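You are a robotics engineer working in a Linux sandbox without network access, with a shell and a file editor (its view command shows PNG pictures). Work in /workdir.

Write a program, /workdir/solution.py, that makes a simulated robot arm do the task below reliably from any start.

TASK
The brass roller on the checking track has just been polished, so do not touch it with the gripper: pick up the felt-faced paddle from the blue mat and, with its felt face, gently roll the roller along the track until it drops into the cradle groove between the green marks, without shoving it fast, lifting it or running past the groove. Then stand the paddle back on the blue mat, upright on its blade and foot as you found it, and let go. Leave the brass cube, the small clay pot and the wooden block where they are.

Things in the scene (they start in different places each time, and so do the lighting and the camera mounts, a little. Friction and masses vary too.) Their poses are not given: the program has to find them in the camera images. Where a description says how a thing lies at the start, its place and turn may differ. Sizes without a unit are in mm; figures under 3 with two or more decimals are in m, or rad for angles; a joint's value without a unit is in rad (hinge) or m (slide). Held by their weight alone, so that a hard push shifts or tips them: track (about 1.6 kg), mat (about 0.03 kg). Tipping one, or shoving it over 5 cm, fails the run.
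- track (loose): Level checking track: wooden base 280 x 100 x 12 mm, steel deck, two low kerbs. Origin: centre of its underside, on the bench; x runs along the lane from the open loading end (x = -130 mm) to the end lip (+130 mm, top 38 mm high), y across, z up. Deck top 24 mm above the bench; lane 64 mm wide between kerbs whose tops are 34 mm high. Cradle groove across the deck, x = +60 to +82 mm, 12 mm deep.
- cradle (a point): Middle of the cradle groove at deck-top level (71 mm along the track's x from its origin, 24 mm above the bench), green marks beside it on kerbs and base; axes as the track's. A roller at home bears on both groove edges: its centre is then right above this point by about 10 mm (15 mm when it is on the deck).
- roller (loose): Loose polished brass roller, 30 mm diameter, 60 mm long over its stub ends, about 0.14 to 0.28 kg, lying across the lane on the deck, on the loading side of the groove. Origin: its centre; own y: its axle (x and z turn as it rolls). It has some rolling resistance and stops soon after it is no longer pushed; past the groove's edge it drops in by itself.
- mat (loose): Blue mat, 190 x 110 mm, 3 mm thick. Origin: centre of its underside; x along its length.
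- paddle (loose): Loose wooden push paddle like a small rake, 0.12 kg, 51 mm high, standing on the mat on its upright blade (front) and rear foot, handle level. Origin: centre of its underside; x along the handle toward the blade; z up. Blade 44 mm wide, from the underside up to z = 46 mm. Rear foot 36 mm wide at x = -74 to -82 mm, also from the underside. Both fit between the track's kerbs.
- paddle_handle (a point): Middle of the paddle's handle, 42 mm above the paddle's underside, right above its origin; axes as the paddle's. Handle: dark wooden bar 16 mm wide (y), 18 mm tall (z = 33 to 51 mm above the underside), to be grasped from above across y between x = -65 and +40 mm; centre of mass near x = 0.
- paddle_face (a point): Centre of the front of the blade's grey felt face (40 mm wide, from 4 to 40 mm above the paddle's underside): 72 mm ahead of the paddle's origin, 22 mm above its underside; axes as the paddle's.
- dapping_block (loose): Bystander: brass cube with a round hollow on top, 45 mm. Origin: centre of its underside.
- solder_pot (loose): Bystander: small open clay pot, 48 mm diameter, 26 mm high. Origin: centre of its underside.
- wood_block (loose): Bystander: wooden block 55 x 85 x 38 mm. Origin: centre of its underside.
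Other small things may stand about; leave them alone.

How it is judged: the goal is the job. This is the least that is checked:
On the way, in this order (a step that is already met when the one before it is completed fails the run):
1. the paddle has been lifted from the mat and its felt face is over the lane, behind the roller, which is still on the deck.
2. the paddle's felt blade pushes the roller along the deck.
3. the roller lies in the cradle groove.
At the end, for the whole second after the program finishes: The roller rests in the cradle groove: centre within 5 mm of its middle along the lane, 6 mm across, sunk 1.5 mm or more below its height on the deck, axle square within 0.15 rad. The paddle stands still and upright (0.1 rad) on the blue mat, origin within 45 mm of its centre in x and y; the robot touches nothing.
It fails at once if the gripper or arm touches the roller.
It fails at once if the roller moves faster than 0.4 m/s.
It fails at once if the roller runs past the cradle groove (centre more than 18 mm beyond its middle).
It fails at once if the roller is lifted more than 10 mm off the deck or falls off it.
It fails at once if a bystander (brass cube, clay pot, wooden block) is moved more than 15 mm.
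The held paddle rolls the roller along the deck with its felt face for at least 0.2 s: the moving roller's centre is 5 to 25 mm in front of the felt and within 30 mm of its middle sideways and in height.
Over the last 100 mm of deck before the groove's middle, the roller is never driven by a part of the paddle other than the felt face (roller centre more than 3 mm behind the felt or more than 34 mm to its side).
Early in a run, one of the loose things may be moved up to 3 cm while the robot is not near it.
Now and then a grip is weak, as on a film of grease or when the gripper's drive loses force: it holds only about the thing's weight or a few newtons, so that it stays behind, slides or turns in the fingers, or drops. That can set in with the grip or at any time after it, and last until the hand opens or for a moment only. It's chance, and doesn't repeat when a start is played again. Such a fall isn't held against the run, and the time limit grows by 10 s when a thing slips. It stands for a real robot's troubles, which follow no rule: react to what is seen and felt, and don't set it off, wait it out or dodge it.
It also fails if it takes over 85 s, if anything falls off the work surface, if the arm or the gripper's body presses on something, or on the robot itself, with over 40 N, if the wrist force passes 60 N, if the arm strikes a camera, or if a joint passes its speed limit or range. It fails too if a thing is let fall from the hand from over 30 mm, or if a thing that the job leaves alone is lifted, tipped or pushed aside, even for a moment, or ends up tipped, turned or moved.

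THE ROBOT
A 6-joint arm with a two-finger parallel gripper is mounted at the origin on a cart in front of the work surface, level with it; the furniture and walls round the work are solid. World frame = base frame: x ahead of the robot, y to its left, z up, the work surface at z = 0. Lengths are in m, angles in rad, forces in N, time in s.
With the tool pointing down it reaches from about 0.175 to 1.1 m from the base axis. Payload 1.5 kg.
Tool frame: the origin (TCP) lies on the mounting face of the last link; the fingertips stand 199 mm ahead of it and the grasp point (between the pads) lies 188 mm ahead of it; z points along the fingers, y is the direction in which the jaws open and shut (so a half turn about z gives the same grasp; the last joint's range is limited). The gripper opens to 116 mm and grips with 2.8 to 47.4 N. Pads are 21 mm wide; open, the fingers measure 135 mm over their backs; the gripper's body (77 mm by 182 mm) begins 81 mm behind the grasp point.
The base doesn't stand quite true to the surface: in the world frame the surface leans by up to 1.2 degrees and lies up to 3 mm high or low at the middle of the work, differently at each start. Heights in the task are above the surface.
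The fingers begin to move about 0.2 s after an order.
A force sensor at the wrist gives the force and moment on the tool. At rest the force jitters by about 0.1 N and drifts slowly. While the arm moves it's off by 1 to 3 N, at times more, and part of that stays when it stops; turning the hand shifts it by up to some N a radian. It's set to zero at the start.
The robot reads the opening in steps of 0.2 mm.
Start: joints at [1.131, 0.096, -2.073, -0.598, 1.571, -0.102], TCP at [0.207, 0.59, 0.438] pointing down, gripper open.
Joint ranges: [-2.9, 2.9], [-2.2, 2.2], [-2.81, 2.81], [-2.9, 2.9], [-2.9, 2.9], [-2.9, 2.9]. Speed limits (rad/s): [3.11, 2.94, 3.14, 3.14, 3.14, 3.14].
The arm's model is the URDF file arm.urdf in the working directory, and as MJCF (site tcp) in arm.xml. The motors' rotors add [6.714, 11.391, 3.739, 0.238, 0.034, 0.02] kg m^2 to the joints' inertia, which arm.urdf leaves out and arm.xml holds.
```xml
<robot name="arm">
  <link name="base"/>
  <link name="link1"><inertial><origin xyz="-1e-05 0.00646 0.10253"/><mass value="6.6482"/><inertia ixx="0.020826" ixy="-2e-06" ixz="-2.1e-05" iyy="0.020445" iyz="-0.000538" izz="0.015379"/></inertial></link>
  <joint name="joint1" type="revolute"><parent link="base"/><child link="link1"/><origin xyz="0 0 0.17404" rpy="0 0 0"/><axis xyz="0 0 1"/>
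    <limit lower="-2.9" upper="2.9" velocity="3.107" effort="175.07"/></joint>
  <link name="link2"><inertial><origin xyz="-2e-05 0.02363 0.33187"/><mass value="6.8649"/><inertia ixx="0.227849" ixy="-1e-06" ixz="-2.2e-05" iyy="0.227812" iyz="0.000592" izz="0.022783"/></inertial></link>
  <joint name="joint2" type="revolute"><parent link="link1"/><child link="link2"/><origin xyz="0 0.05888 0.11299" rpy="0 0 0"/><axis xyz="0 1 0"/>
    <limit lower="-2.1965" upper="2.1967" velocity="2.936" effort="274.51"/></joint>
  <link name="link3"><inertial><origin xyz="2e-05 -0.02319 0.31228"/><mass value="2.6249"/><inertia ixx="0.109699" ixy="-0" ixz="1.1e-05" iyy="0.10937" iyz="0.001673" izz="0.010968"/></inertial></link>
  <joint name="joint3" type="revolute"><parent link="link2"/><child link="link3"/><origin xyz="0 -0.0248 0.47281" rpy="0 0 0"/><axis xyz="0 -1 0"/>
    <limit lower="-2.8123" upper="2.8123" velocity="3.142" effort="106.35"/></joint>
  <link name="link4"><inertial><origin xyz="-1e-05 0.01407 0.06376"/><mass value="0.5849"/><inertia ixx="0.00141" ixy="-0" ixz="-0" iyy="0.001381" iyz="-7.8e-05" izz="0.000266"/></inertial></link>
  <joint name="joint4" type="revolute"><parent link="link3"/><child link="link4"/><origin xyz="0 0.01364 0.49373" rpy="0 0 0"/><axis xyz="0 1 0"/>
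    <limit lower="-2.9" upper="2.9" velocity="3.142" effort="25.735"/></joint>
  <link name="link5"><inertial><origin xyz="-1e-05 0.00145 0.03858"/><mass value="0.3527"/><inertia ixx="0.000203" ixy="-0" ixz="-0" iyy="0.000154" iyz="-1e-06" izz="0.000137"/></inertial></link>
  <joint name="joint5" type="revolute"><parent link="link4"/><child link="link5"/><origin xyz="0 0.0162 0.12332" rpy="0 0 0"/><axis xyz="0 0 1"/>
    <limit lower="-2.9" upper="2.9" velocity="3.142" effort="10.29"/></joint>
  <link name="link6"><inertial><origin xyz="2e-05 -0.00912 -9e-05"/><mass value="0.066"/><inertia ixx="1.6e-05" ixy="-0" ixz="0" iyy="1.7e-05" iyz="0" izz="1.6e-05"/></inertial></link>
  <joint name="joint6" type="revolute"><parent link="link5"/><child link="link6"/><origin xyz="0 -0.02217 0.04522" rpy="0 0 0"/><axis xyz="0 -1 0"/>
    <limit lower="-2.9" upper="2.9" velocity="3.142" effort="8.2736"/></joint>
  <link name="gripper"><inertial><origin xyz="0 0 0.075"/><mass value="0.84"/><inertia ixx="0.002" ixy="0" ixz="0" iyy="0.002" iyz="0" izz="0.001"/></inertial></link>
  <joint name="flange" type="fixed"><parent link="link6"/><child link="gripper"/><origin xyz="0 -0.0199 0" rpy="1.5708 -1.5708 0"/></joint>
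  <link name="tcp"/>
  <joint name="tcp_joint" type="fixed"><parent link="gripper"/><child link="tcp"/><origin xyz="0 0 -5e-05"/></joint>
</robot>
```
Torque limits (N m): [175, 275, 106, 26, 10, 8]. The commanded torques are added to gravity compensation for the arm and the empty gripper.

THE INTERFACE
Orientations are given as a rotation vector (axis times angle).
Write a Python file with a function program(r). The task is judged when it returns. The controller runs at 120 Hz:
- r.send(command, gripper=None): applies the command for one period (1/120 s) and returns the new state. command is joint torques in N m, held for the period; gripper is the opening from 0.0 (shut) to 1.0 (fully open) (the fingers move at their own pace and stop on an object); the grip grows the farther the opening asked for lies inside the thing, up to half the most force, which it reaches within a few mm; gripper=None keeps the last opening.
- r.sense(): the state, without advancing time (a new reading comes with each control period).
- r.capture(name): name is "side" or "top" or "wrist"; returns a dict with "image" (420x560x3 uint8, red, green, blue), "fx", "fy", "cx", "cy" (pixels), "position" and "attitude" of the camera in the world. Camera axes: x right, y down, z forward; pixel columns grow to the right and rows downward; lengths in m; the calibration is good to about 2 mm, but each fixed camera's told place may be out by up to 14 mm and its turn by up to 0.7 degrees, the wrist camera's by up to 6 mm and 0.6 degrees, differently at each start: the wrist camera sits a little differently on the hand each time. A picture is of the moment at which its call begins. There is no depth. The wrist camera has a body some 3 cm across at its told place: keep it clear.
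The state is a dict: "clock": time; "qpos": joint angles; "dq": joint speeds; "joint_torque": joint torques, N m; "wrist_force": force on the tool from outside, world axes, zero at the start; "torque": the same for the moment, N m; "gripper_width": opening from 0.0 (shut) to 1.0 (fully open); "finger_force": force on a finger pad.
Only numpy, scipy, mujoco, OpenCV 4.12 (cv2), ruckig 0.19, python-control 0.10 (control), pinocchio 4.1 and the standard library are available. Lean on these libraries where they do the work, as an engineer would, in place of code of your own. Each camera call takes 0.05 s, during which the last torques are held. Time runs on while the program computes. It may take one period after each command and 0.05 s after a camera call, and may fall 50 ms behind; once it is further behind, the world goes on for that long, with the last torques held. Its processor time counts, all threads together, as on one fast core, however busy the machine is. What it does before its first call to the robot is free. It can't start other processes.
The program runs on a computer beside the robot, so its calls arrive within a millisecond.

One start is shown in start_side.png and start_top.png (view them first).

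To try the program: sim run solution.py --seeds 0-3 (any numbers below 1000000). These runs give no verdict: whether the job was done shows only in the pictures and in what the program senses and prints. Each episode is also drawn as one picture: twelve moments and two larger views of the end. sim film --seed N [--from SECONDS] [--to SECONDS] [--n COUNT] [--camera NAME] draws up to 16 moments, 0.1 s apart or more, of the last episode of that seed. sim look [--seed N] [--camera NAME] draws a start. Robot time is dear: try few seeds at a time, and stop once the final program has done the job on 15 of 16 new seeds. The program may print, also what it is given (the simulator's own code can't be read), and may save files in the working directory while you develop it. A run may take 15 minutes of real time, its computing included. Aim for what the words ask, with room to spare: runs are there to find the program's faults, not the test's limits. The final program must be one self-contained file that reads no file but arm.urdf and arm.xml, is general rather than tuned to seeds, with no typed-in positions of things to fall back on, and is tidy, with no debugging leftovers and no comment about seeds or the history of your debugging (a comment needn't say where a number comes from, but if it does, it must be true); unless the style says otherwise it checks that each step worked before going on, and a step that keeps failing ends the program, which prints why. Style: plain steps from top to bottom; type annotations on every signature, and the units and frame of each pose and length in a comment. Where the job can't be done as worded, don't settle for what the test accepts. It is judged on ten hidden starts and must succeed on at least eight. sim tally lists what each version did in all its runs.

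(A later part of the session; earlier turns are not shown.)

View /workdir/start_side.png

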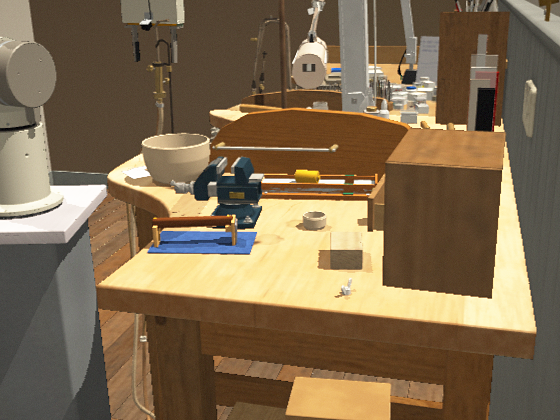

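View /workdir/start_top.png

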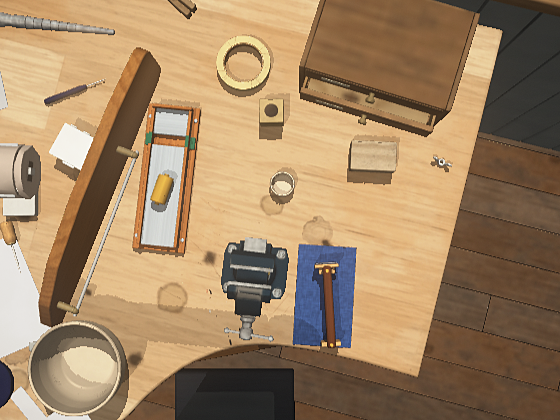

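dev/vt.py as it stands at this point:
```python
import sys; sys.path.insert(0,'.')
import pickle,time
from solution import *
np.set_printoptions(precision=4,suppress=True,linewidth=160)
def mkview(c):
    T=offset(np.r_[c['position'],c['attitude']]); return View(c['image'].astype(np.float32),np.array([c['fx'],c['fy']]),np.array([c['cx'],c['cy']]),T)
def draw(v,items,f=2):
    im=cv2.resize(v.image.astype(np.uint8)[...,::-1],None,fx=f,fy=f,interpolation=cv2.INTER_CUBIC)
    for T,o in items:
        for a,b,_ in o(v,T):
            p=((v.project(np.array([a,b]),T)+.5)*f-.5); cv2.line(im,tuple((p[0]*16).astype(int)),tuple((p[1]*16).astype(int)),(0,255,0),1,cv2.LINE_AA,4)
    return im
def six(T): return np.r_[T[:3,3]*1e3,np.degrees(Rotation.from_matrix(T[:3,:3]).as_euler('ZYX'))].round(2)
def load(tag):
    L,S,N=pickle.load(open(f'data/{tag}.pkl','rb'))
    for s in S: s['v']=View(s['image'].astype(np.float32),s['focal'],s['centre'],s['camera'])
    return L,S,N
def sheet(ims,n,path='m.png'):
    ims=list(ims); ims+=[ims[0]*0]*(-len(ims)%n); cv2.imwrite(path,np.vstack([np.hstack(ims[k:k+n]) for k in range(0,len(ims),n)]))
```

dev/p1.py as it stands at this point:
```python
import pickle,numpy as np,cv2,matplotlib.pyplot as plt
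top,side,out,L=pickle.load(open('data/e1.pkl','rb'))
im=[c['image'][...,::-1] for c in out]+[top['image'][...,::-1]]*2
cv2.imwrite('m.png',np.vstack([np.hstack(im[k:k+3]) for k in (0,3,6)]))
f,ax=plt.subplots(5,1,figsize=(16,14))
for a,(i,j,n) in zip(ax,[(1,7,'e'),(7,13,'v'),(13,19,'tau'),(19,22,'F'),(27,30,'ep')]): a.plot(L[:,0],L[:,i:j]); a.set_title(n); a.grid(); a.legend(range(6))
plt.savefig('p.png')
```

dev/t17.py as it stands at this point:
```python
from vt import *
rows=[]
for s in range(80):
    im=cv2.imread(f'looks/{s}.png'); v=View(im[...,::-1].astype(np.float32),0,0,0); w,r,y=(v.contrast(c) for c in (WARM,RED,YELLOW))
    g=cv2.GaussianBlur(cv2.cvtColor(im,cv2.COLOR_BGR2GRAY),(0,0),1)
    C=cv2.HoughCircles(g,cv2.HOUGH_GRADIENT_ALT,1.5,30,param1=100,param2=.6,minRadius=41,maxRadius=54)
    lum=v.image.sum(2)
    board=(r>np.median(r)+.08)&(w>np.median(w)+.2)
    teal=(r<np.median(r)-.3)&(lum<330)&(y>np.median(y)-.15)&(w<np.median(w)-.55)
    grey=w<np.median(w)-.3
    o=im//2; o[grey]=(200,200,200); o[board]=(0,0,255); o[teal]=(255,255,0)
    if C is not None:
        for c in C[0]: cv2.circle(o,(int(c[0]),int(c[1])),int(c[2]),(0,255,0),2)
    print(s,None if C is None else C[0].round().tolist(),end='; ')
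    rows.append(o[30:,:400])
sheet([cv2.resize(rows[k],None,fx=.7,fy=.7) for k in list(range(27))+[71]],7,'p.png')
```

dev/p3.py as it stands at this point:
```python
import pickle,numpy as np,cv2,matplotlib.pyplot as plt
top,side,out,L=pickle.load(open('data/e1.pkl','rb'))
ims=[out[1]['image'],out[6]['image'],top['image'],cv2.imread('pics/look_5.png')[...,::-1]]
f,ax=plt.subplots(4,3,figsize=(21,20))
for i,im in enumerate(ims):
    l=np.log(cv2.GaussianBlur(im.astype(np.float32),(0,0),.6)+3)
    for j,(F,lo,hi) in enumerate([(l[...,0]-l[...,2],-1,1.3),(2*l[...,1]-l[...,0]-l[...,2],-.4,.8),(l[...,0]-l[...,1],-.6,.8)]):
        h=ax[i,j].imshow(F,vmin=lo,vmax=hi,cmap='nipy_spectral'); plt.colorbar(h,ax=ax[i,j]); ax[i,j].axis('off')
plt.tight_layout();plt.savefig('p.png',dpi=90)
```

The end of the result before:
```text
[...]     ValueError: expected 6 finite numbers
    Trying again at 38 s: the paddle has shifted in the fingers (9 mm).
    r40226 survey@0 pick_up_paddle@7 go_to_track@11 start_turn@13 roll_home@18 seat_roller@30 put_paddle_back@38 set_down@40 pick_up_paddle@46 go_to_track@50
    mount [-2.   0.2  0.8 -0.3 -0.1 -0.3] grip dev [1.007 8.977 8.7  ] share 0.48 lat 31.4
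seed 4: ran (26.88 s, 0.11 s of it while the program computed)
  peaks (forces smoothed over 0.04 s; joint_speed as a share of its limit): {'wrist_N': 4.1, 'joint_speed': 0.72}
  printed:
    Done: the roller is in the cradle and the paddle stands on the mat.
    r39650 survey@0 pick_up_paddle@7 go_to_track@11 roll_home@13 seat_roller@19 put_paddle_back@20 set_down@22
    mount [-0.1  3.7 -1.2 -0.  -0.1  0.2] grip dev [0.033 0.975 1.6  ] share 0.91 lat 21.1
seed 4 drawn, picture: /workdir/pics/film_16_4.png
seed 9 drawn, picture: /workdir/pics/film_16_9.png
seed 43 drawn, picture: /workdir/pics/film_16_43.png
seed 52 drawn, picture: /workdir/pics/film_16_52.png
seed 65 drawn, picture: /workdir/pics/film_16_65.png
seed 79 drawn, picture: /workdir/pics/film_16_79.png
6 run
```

```bash
cd /workdir; wc -l solution.py; for t in r37699 r84455 r40226 r39650; do echo == $t; cat data/$t.txt; done; cat > dev/t20.py <<'E'
from vt import *
for t in ('r98534','r40226'):
    L,S,N=load(t); print(t); 
    for l in L[-8:]: print(l[0].round(3),l[7:13].round(2),l[13:16].round(1),l[21:27].round(4))
for t in ('r37699','r40226','r98534'):
    L,S,N=load(t); print(t); G=np.array(N['g']); print(G[(abs(G[:,1:3]).max(1)>1)|(G[:,4]<.7)])
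import matplotlib.pyplot as plt
f,ax=plt.subplots(8,1,figsize=(18,16))
for i,t in enumerate(('r37699','r84455','r98534','r40226')):
    L,S,N=load(t); ax[2*i].plot(L[:,0],L[:,13:16]); ax[2*i].set_title(t); ax[2*i+1].plot(L[:,0],np.c_[L[:,19]*116,L[:,20],L[:,23]*200]); ax[2*i+1].set_ylim(-2,50)
plt.tight_layout(); plt.savefig('p.png')
a=load('r31639')[1];b=load('r98534')[1];c=load('r84455')[1];d=load('r37699')[1]
near=lambda S,t:min(S,key=lambda s:abs(s['t']-t)+(s['name']=='top')*9)
sheet([s['image'][...,::-1] for s in (a[1],b[-4],b[-3],b[-2],b[-1],near(c,14.2),near(c,16),near(d,11),near(d,13))],3)
E
python dev/t20.py
```

View /workdir/p.png

View /workdir/m.png

```text
1109 solution.py
== r37699
0.0 >> survey
7.2 >> pick_up_paddle
11.2 >> go_to_track
12.7 >> put_paddle_back
14.5 >> set_down
20.6 >> pick_up_paddle
24.4 >> go_to_track
26.0 >> put_paddle_back
27.8 >> set_down
33.9 >> pick_up_paddle
36.3 >> put_paddle_back
36.3 >> set_down
38.4 >> pick_up_paddle
42.1 >> go_to_track
43.7 >> start_turn
46.0 [-45.3  21.5  36.   -1.6   0.    0. ] R -15.0 5.2 -7.9 rel [ 30.7 -15.5   3. ] F [-0.2  0.1 -0.6]
46.7 [-43.   26.1  36.   -1.6   0.    0. ] R -12.7 8.8 -8.0 rel [ 30.8 -16.4   3. ] F [-0.2 -0.2 -0.2]
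47.3 [-41.1  26.   36.   -1.6   0.    0. ] R -11.0 9.6 -6.6 rel [ 30.5 -15.6   3. ] F [-0.4 -0.  -0.1]
47.6 [-46.1  26.2  36.   -1.6   0.   -0. ] R -12.7 9.9 -6.7 rel [ 33.8 -15.3   3. ] F [-0.1 -0.3 -1.1]
48.9 [-30.8  41.4  36.  -11.7   0.    0. ] R -7.3 8.3 -11.6 rel [ 29.7 -27.7   3. ] F [-0.2 -0.1 -1.2]
49.4 [-22.5  41.2  36.  -16.6   0.    0. ] R -3.0 5.4 -20.3 rel [ 29.  -28.8   3. ] F [ 0.2 -0.2 -1.2]
50.1 [-13.1  40.2  36.  -25.3   0.    0. ] R 1.5 2.3 -28.0 rel [ 29.3 -28.1   3. ] F [-0.1 -0.  -1.1]
50.6 [ -4.7  38.7  36.  -30.    0.    0. ] R 4.9 -0.7 -35.8 rel [ 28.1 -29.3   3. ] F [ 0.1  0.1 -1.1]
51.0 [  0.2  38.   36.  -30.    0.    0. ] R 7.1 -2.6 -39.9 rel [ 26.3 -31.7   3. ] F [-0.1 -0.2 -1.3]
51.0 >> roll_home
54.3 [-23.2   2.5  29.   30.2  20.   -0. ] R 11.0 5.7 -40.5 rel [ 25.9 -14.5  20.1] F [-0.2  0.1 -1.2]
54.9 [-13.3   2.5  29.   29.5  20.    0. ] R 15.6 4.7 -44.9 rel [ 21.2 -12.3  18.4] F [-0.4 -0.3 -0.9]
55.8 [-8.2  2.1 29.  25.1 20.   0. ] R 19.3 4.1 -51.4 rel [20.8 -9.9 18.2] F [-0.2 -0.2 -1. ]
56.7 [-3.8  1.6 29.  18.6 20.  -0. ] R 23.1 3.5 -57.3 rel [21.1 -6.7 18.3] F [ 0.  -0.2 -1. ]
57.6 [ 0.4  1.1 29.  12.7 20.  -0. ] R 26.9 3.2 -62.5 rel [21.3 -3.8 18.4] F [-0.3 -0.  -1.5]
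58.5 [ 4.4  0.7 29.   7.5 20.   0. ] R 31.2 3.3 -66.8 rel [21.9 -0.8 18.6] F [-0.   0.1 -1.3]
59.4 [ 8.7  0.3 29.   3.2 20.   0. ] R 34.8 3.4 -71.4 rel [21.2  1.7 18.4] F [-0.  -0.2 -1.1]
60.4 [17.7 -0.  29.   0.  20.  -0. ] R 42.3 3.8 -77.4 rel [19.7  3.8 17.8] F [-0.1 -0.3 -1.1]
61.0 [27.4 -0.  29.   0.  20.  -0. ] R 50.4 4.2 -81.4 rel [18.2  4.2 17.3] F [-0.1 -0.2 -1. ]
62.6 [43.3  0.  29.   0.   0.   0. ] R 69.4 3.1 -89.0 rel [26.1  3.1  6.7] F [-0.1  0.  -1.2]
62.6 >> seat_roller
63.9 [ 45. -21.  95.   0.   0.   0.] R 69.5 2.8 -89.1 rel [ 24.5  23.8 -59.4] F [ 0.  -0.4 -1.1]
63.9 >> put_paddle_back
65.8 >> set_down
== r84455
0.0 >> survey
7.1 >> pick_up_paddle
11.2 >> go_to_track
13.1 >> start_turn
14.9 >> go_to_track
15.8 >> put_paddle_back
17.8 >> set_down
21.6 >> pick_up_paddle
25.3 >> go_to_track
27.0 >> start_turn
28.8 >> go_to_track
== r40226
0.0 >> survey
7.0 >> pick_up_paddle
11.1 >> go_to_track
12.6 >> start_turn
14.9 [-19.1 -26.2  36.    2.2   0.    0. ] R 11.8 -11.4 8.6 rel [31.4 13.6  3. ] F [-0.6 -0.5 -1.2]
15.2 [-24.1 -26.4  36.    2.2   0.    0. ] R 11.8 -11.4 8.5 rel [36.5 13.7  3. ] F [-0.4 -0.  -1.3]
16.5 [ -5.1 -43.5  36.   13.5   0.    0. ] R 14.0 -10.7 14.2 rel [26.3 27.4  3. ] F [-0.3 -0.3 -1.2]
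17.0 [  0.3 -44.3  36.   19.2   0.    0. ] R 16.7 -9.9 19.0 rel [26.8 27.1  3. ] F [-0.4 -0.6 -1.4]
17.5 [  5.2 -44.8  36.   22.    0.    0. ] R 18.8 -9.0 24.2 rel [26.1 28.1  3. ] F [-0.4 -0.7 -1.4]
17.8 [  8.9 -45.5  36.   22.    0.    0. ] R 20.7 -8.2 28.9 rel [24.9 30.1  3. ] F [-0.3 -0.5 -1.1]
18.1 [ 10.4 -46.3  36.   22.    0.    0. ] R 21.4 -8.0 30.2 rel [24.5 31.4  3. ] F [-0.3 -0.3 -1.1]
18.1 >> roll_home
22.8 [ -3.3  -3.2  29.  -39.8  20.    0. ] R 27.1 -6.7 38.9 rel [20.6 16.8 18.1] F [-0.6 -0.2 -1.3]
23.7 [  3.1  -2.6  29.  -31.1  20.    0. ] R 31.2 -5.3 47.4 rel [20.5 12.2 18.1] F [-0.5 -0.2 -1. ]
24.7 [  8.1  -1.9  29.  -22.6  20.    0. ] R 35.1 -4.5 54.6 rel [21.   8.  18.3] F [-0.4 -0.2 -1.3]
25.6 [ 12.5  -1.3  29.  -15.4  20.    0. ] R 39.1 -4.1 60.3 rel [21.4  4.4 18.4] F [-0.4 -0.4 -1. ]
26.5 [16.7 -0.8 29.  -9.7 20.   0. ] R 43.4 -4.2 65.2 rel [21.8  1.1 18.6] F [-0.2 -0.3 -1.2]
27.4 [21.  -0.4 29.  -4.8 20.  -0. ] R 46.8 -4.4 69.6 rel [21.1 -1.8 18.3] F [-0.4 -0.2 -1.1]
28.5 [29.2 -0.1 29.  -0.4 20.   0. ] R 54.1 -5.2 75.8 rel [20.  -4.9 17.9] F [-0.2 -0.2 -1.3]
29.0 [36.5  0.  29.   0.  20.   0. ] R 66.4 -5.9 80.7 rel [25.2 -5.9 18.3] F [-0.4 -0.5 -1.3]
30.2 [50.4  0.  29.   0.   0.   0. ] R 70.1 -5.1 89.5 rel [19.7 -5.1  6.1] F [-0.1 -0.1 -1.2]
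30.2 >> seat_roller
31.5 [ 45. -21.  95.   0.   0.   0.] R 70.3 -4.8 89.7 rel [ 25.3  16.2 -60.1] F [-0.5 -0.6 -1. ]
38.2 >> put_paddle_back
40.2 >> set_down
46.4 >> pick_up_paddle
50.1 >> go_to_track
== r39650
0.0 >> survey
7.1 >> pick_up_paddle
11.2 >> go_to_track
12.8 >> roll_home
16.0 [-13.3   0.   31.7   0.    0.    7. ] R 5.5 0.2 -89.5 rel [18.7  1.   7.2] F [ 0.2  0.3 -1.2]
17.5 [20.2  0.  31.7  0.   0.   7. ] R 38.7 0.2 -89.5 rel [18.4  1.1  7.2] F [ 0.1  0.5 -1. ]
18.7 [46.8  0.  31.7  0.   0.   7. ] R 69.3 -0.2 89.8 rel [22.5  0.3  4.1] F [-0.1  0.4 -1.2]
18.7 >> seat_roller
20.1 [ 45. -21.  95.   0.   0.  -0.] R 69.4 0.1 89.7 rel [ 24.4  21.1 -59.3] F [ 0.1  0.6 -1.1]
20.1 >> put_paddle_back
21.9 >> set_down
r98534
15.442 [-0.02 -0.02 -0.01  0.02 -0.    0.84] [0.3 0.1 0.5] [ 0.3899 -0.2767  0.1702 -0.2808  0.0015 -0.0008]
15.45 [-0.02 -0.02 -0.01  0.02 -0.    0.81] [0.4 0.4 0.4] [ 0.3899 -0.2767  0.1702 -0.2878  0.0015 -0.0008]
15.458 [-0.02 -0.02 -0.01  0.02 -0.    0.78] [0.5 0.1 0.4] [ 0.3898 -0.2767  0.1702 -0.2944  0.0015 -0.0008]
15.467 [-0.02 -0.02 -0.01  0.02 -0.    0.74] [0.5 0.1 0.5] [ 0.3897 -0.2768  0.1703 -0.3008  0.0015 -0.0008]
15.475 [-0.02 -0.02 -0.01  0.02 -0.    0.71] [ 0.3 -0.2  0.4] [ 0.3896 -0.2768  0.1703 -0.3069  0.0015 -0.0008]
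15.483 [-0.02 -0.02 -0.01  0.02 -0.    0.68] [0.4 0.1 0.6] [ 0.3895 -0.2769  0.1703 -0.3128  0.0016 -0.0008]
15.492 [-0.02 -0.02 -0.01  0.02 -0.    0.64] [0.6 0.2 0.9] [ 0.3894 -0.2769  0.1704 -0.3183  0.0016 -0.0008]
15.5 [-0.02 -0.02 -0.01  0.02 -0.    0.61] [0.5 0.5 1.8] [ 0.3894 -0.2769  0.1704 -0.3236  0.0016 -0.0008]
r40226
50.042 [-0. -0.  0.  0.  0.  0.] [-0.6 -0.2 -1. ] [ 0.5803 -0.3259  0.1515 -0.3404  0.0102 -0.0074]
50.05 [-0. -0.  0.  0.  0.  0.] [-0.4  0.  -1.5] [ 0.5803 -0.3259  0.1515 -0.3404  0.0102 -0.0074]
50.058 [0. 0. 0. 0. 0. 0.] [-0.4 -0.1 -1.5] [ 0.5803 -0.3259  0.1515 -0.3404  0.0102 -0.0074]
50.067 [-0. -0.  0.  0.  0.  0.] [-0.3 -0.1 -1.5] [ 0.5803 -0.3259  0.1515 -0.3404  0.0102 -0.0074]
50.075 [ 0.  0.  0. -0. -0. -0.] [-0.5 -0.3 -1.4] [ 0.5803 -0.3259  0.1515 -0.3404  0.0102 -0.0074]
50.083 [0. 0. 0. 0. 0. 0.] [-0.6 -0.3 -1.6] [ 0.5803 -0.3259  0.1515 -0.3404  0.0102 -0.0074]
50.092 [ 0.  0.  0.  0.  0. -0.] [-0.3 -0.5 -1.2] [ 0.5803 -0.3259  0.1515 -0.3404  0.0102 -0.0074]
50.1 [-0.  0.  0. -0.  0.  0.] [-0.5 -0.3 -1.1] [ 0.5803 -0.3259  0.1515 -0.3404  0.0102 -0.0074]
r37699
[[12.725  -2.9412 -0.121   0.3     0.9412]
 [25.9667 -2.9692 -0.1189  0.8     0.9706]]
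r40226
[[14.0583  0.001   0.2299  0.3     0.6569]
 [20.475  -0.0543 -0.2428 -0.2     0.4804]
 [22.2417 -0.003  -0.1342  0.5     0.6078]
 [33.55    0.2265 -0.1235 -0.4     0.6373]
 [38.1583 -1.0072 -8.977   8.7     0.8812]]
r98534
[[11.4833  0.      0.      0.      0.    ]
 [11.5833  0.     -0.      0.      0.    ]]
```

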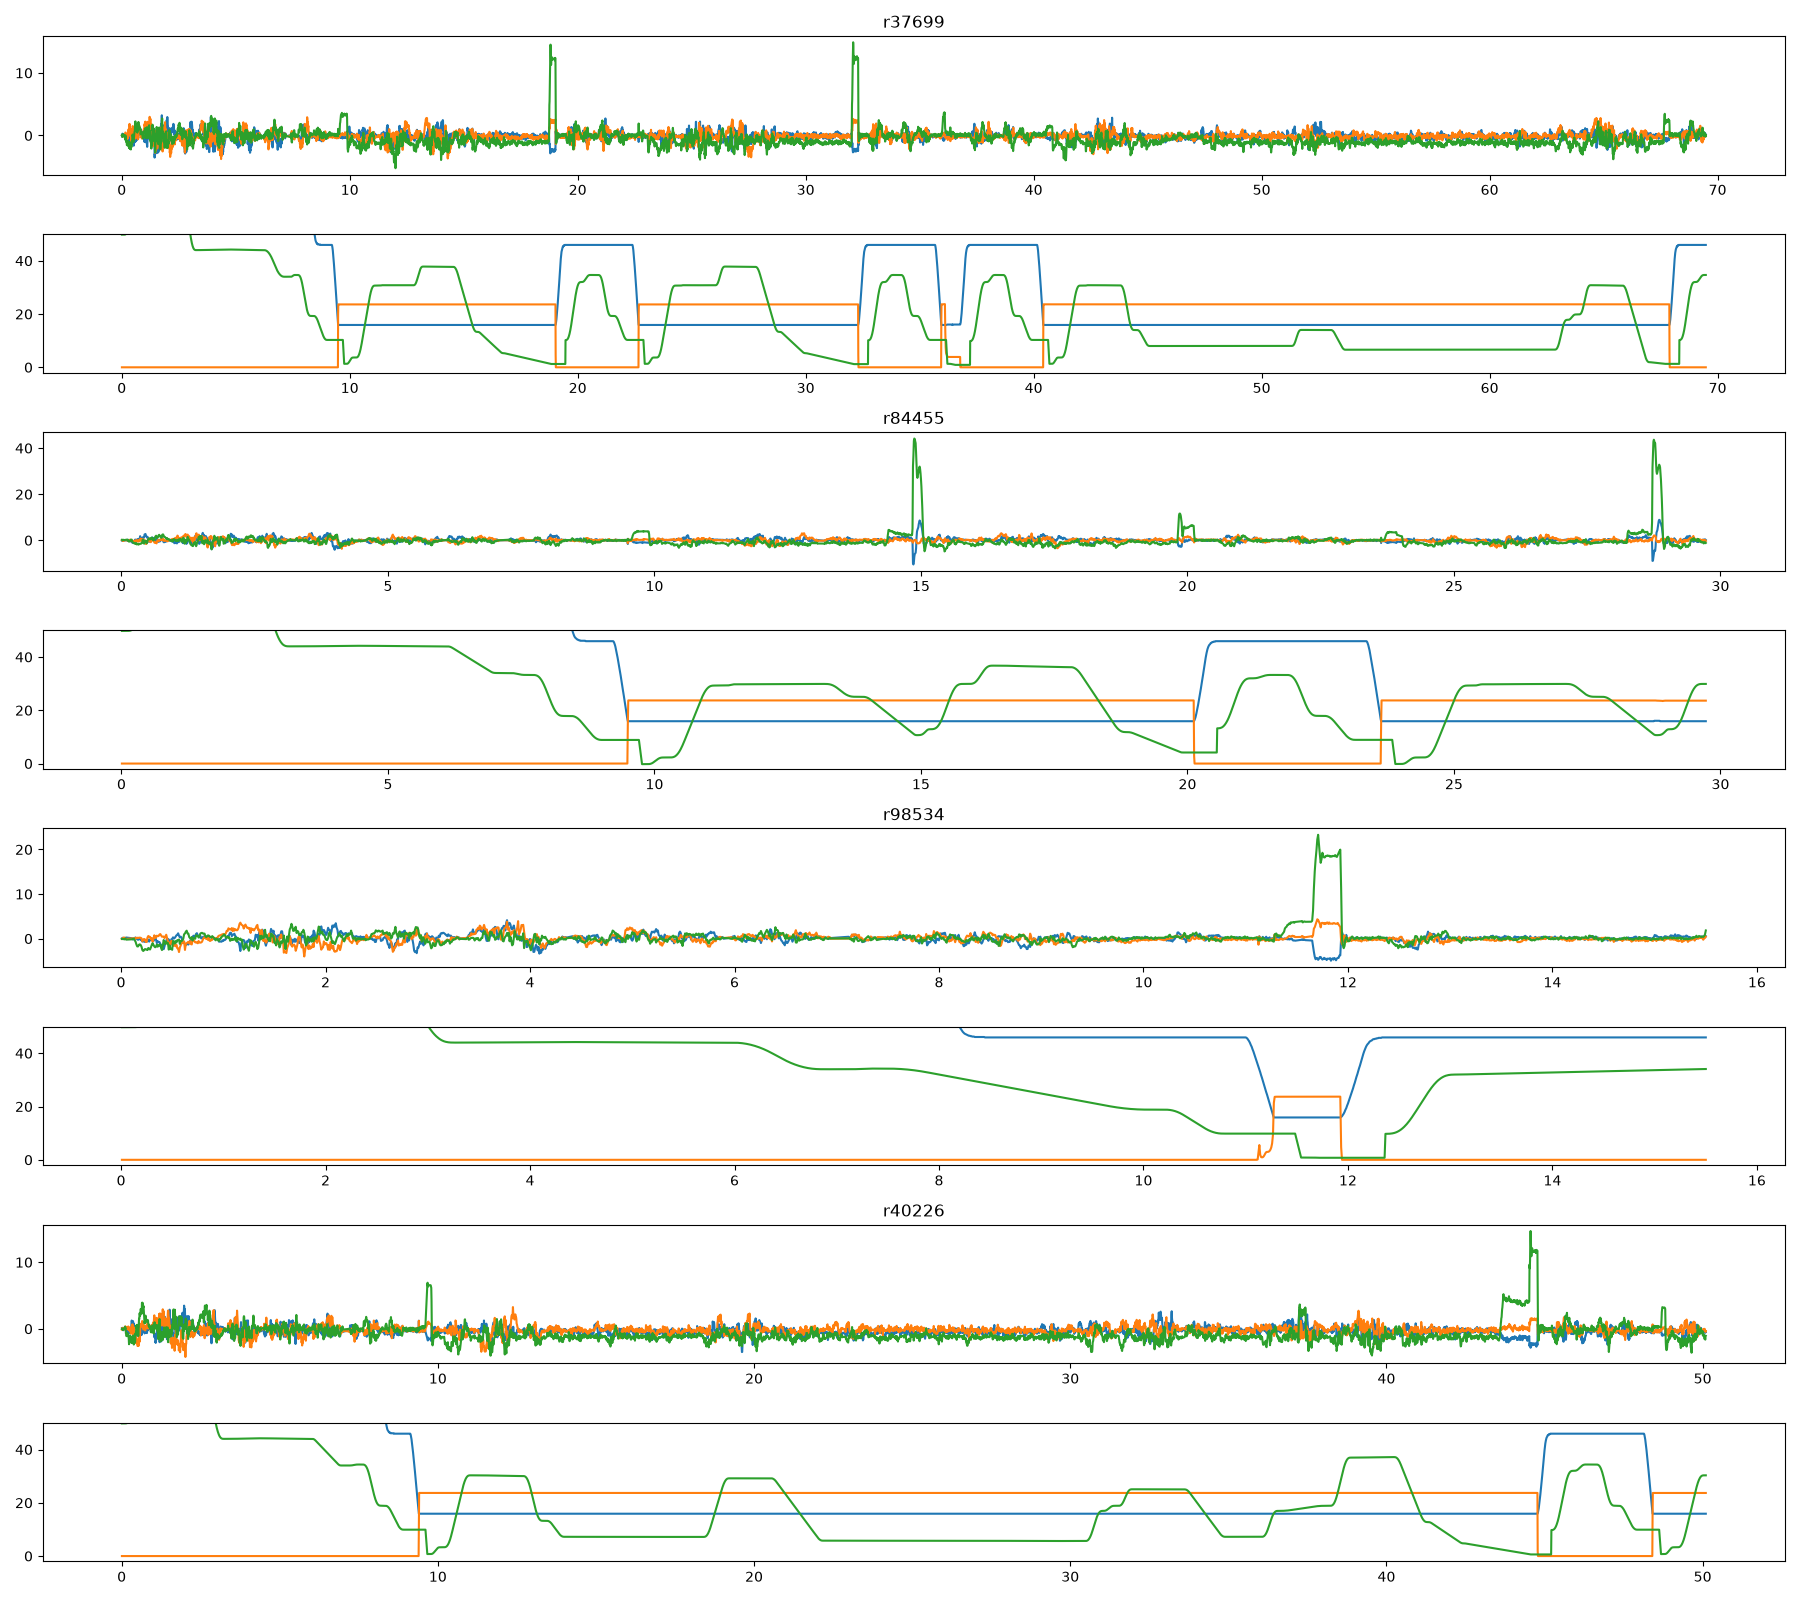

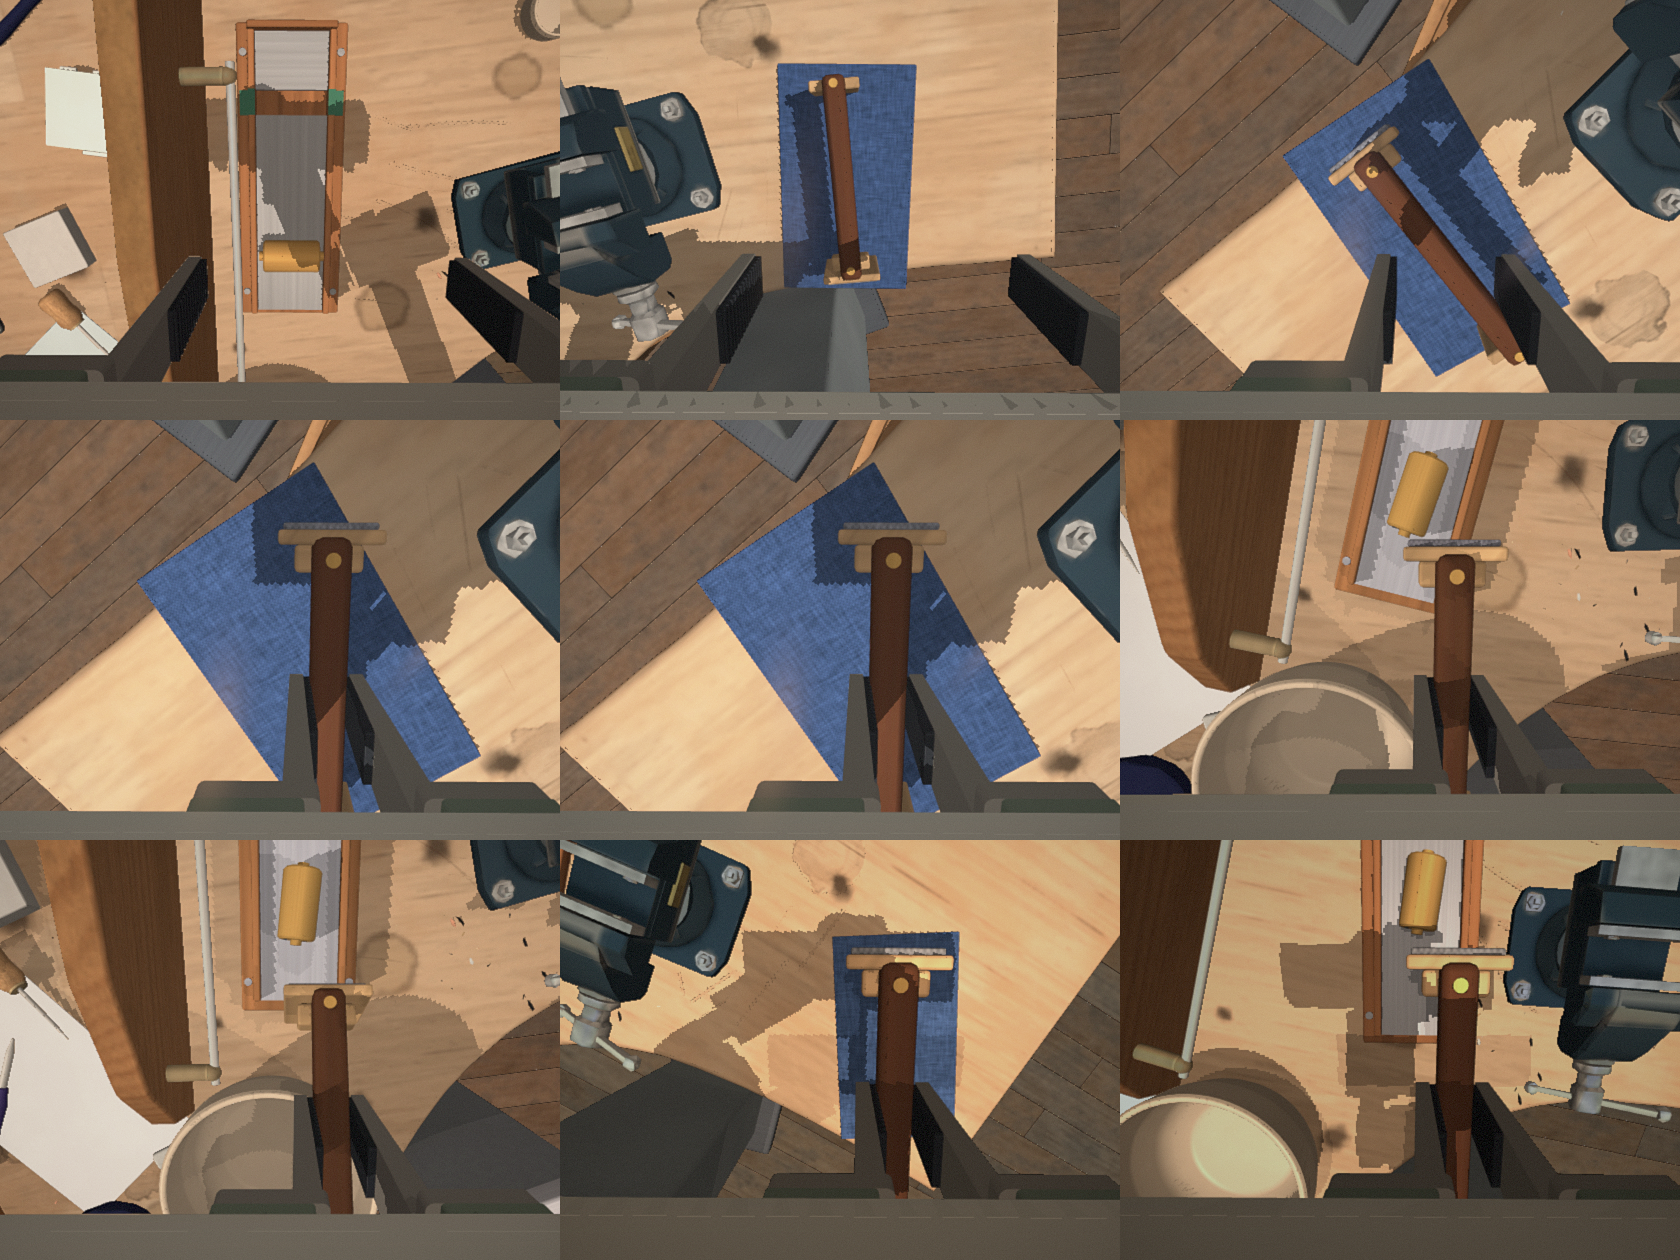

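```bash
cd /workdir; cat > dev/t21.py <<'E'
from vt import *
import matplotlib.pyplot as plt
top=pickle.load(open('data/e1.pkl','rb'))[0]; ims=[]
for s in range(80):
    c=dict(top); c['image']=cv2.imread(f'looks/{s}.png')[...,::-1]; v=mkview(c); M=spot_mat(v)
    X,Y=np.meshgrid(np.arange(115,-115,-.8)/1e3,np.arange(70,-70,-.8)/1e3,indexing='ij'); im=v.plan(M,X,Y,.03).astype(np.uint8)[...,::-1].copy(); cv2.putText(im,str(s),(3,18),0,.6,(0,0,255),2); ims.append(im)
sheet([cv2.resize(i,None,fx=.7,fy=.7) for i in ims],16)
L,S,N=load('r31639'); V=[s['v'] for s in S]; m,T,M=calibrate(V[1],V[2:5]); v=replace(V[1],camera=V[1].camera@m)
x,y=np.meshgrid(np.arange(-100,91)*.0015,np.arange(-33,34)*.0015); c=v.plan(T,x,y,.039)
f,ax=plt.subplots(3,1,figsize=(12,11)); ax[0].imshow(c.astype(np.uint8))
for a,w in zip(ax[1:],(WARM,YELLOW)): plt.colorbar(a.imshow(chroma(cv2.blur(c,(3,3)),w),cmap='nipy_spectral'),ax=a)
plt.savefig('p.png')
E
python dev/t21.py
```

View /workdir/m.png

View /workdir/p.png

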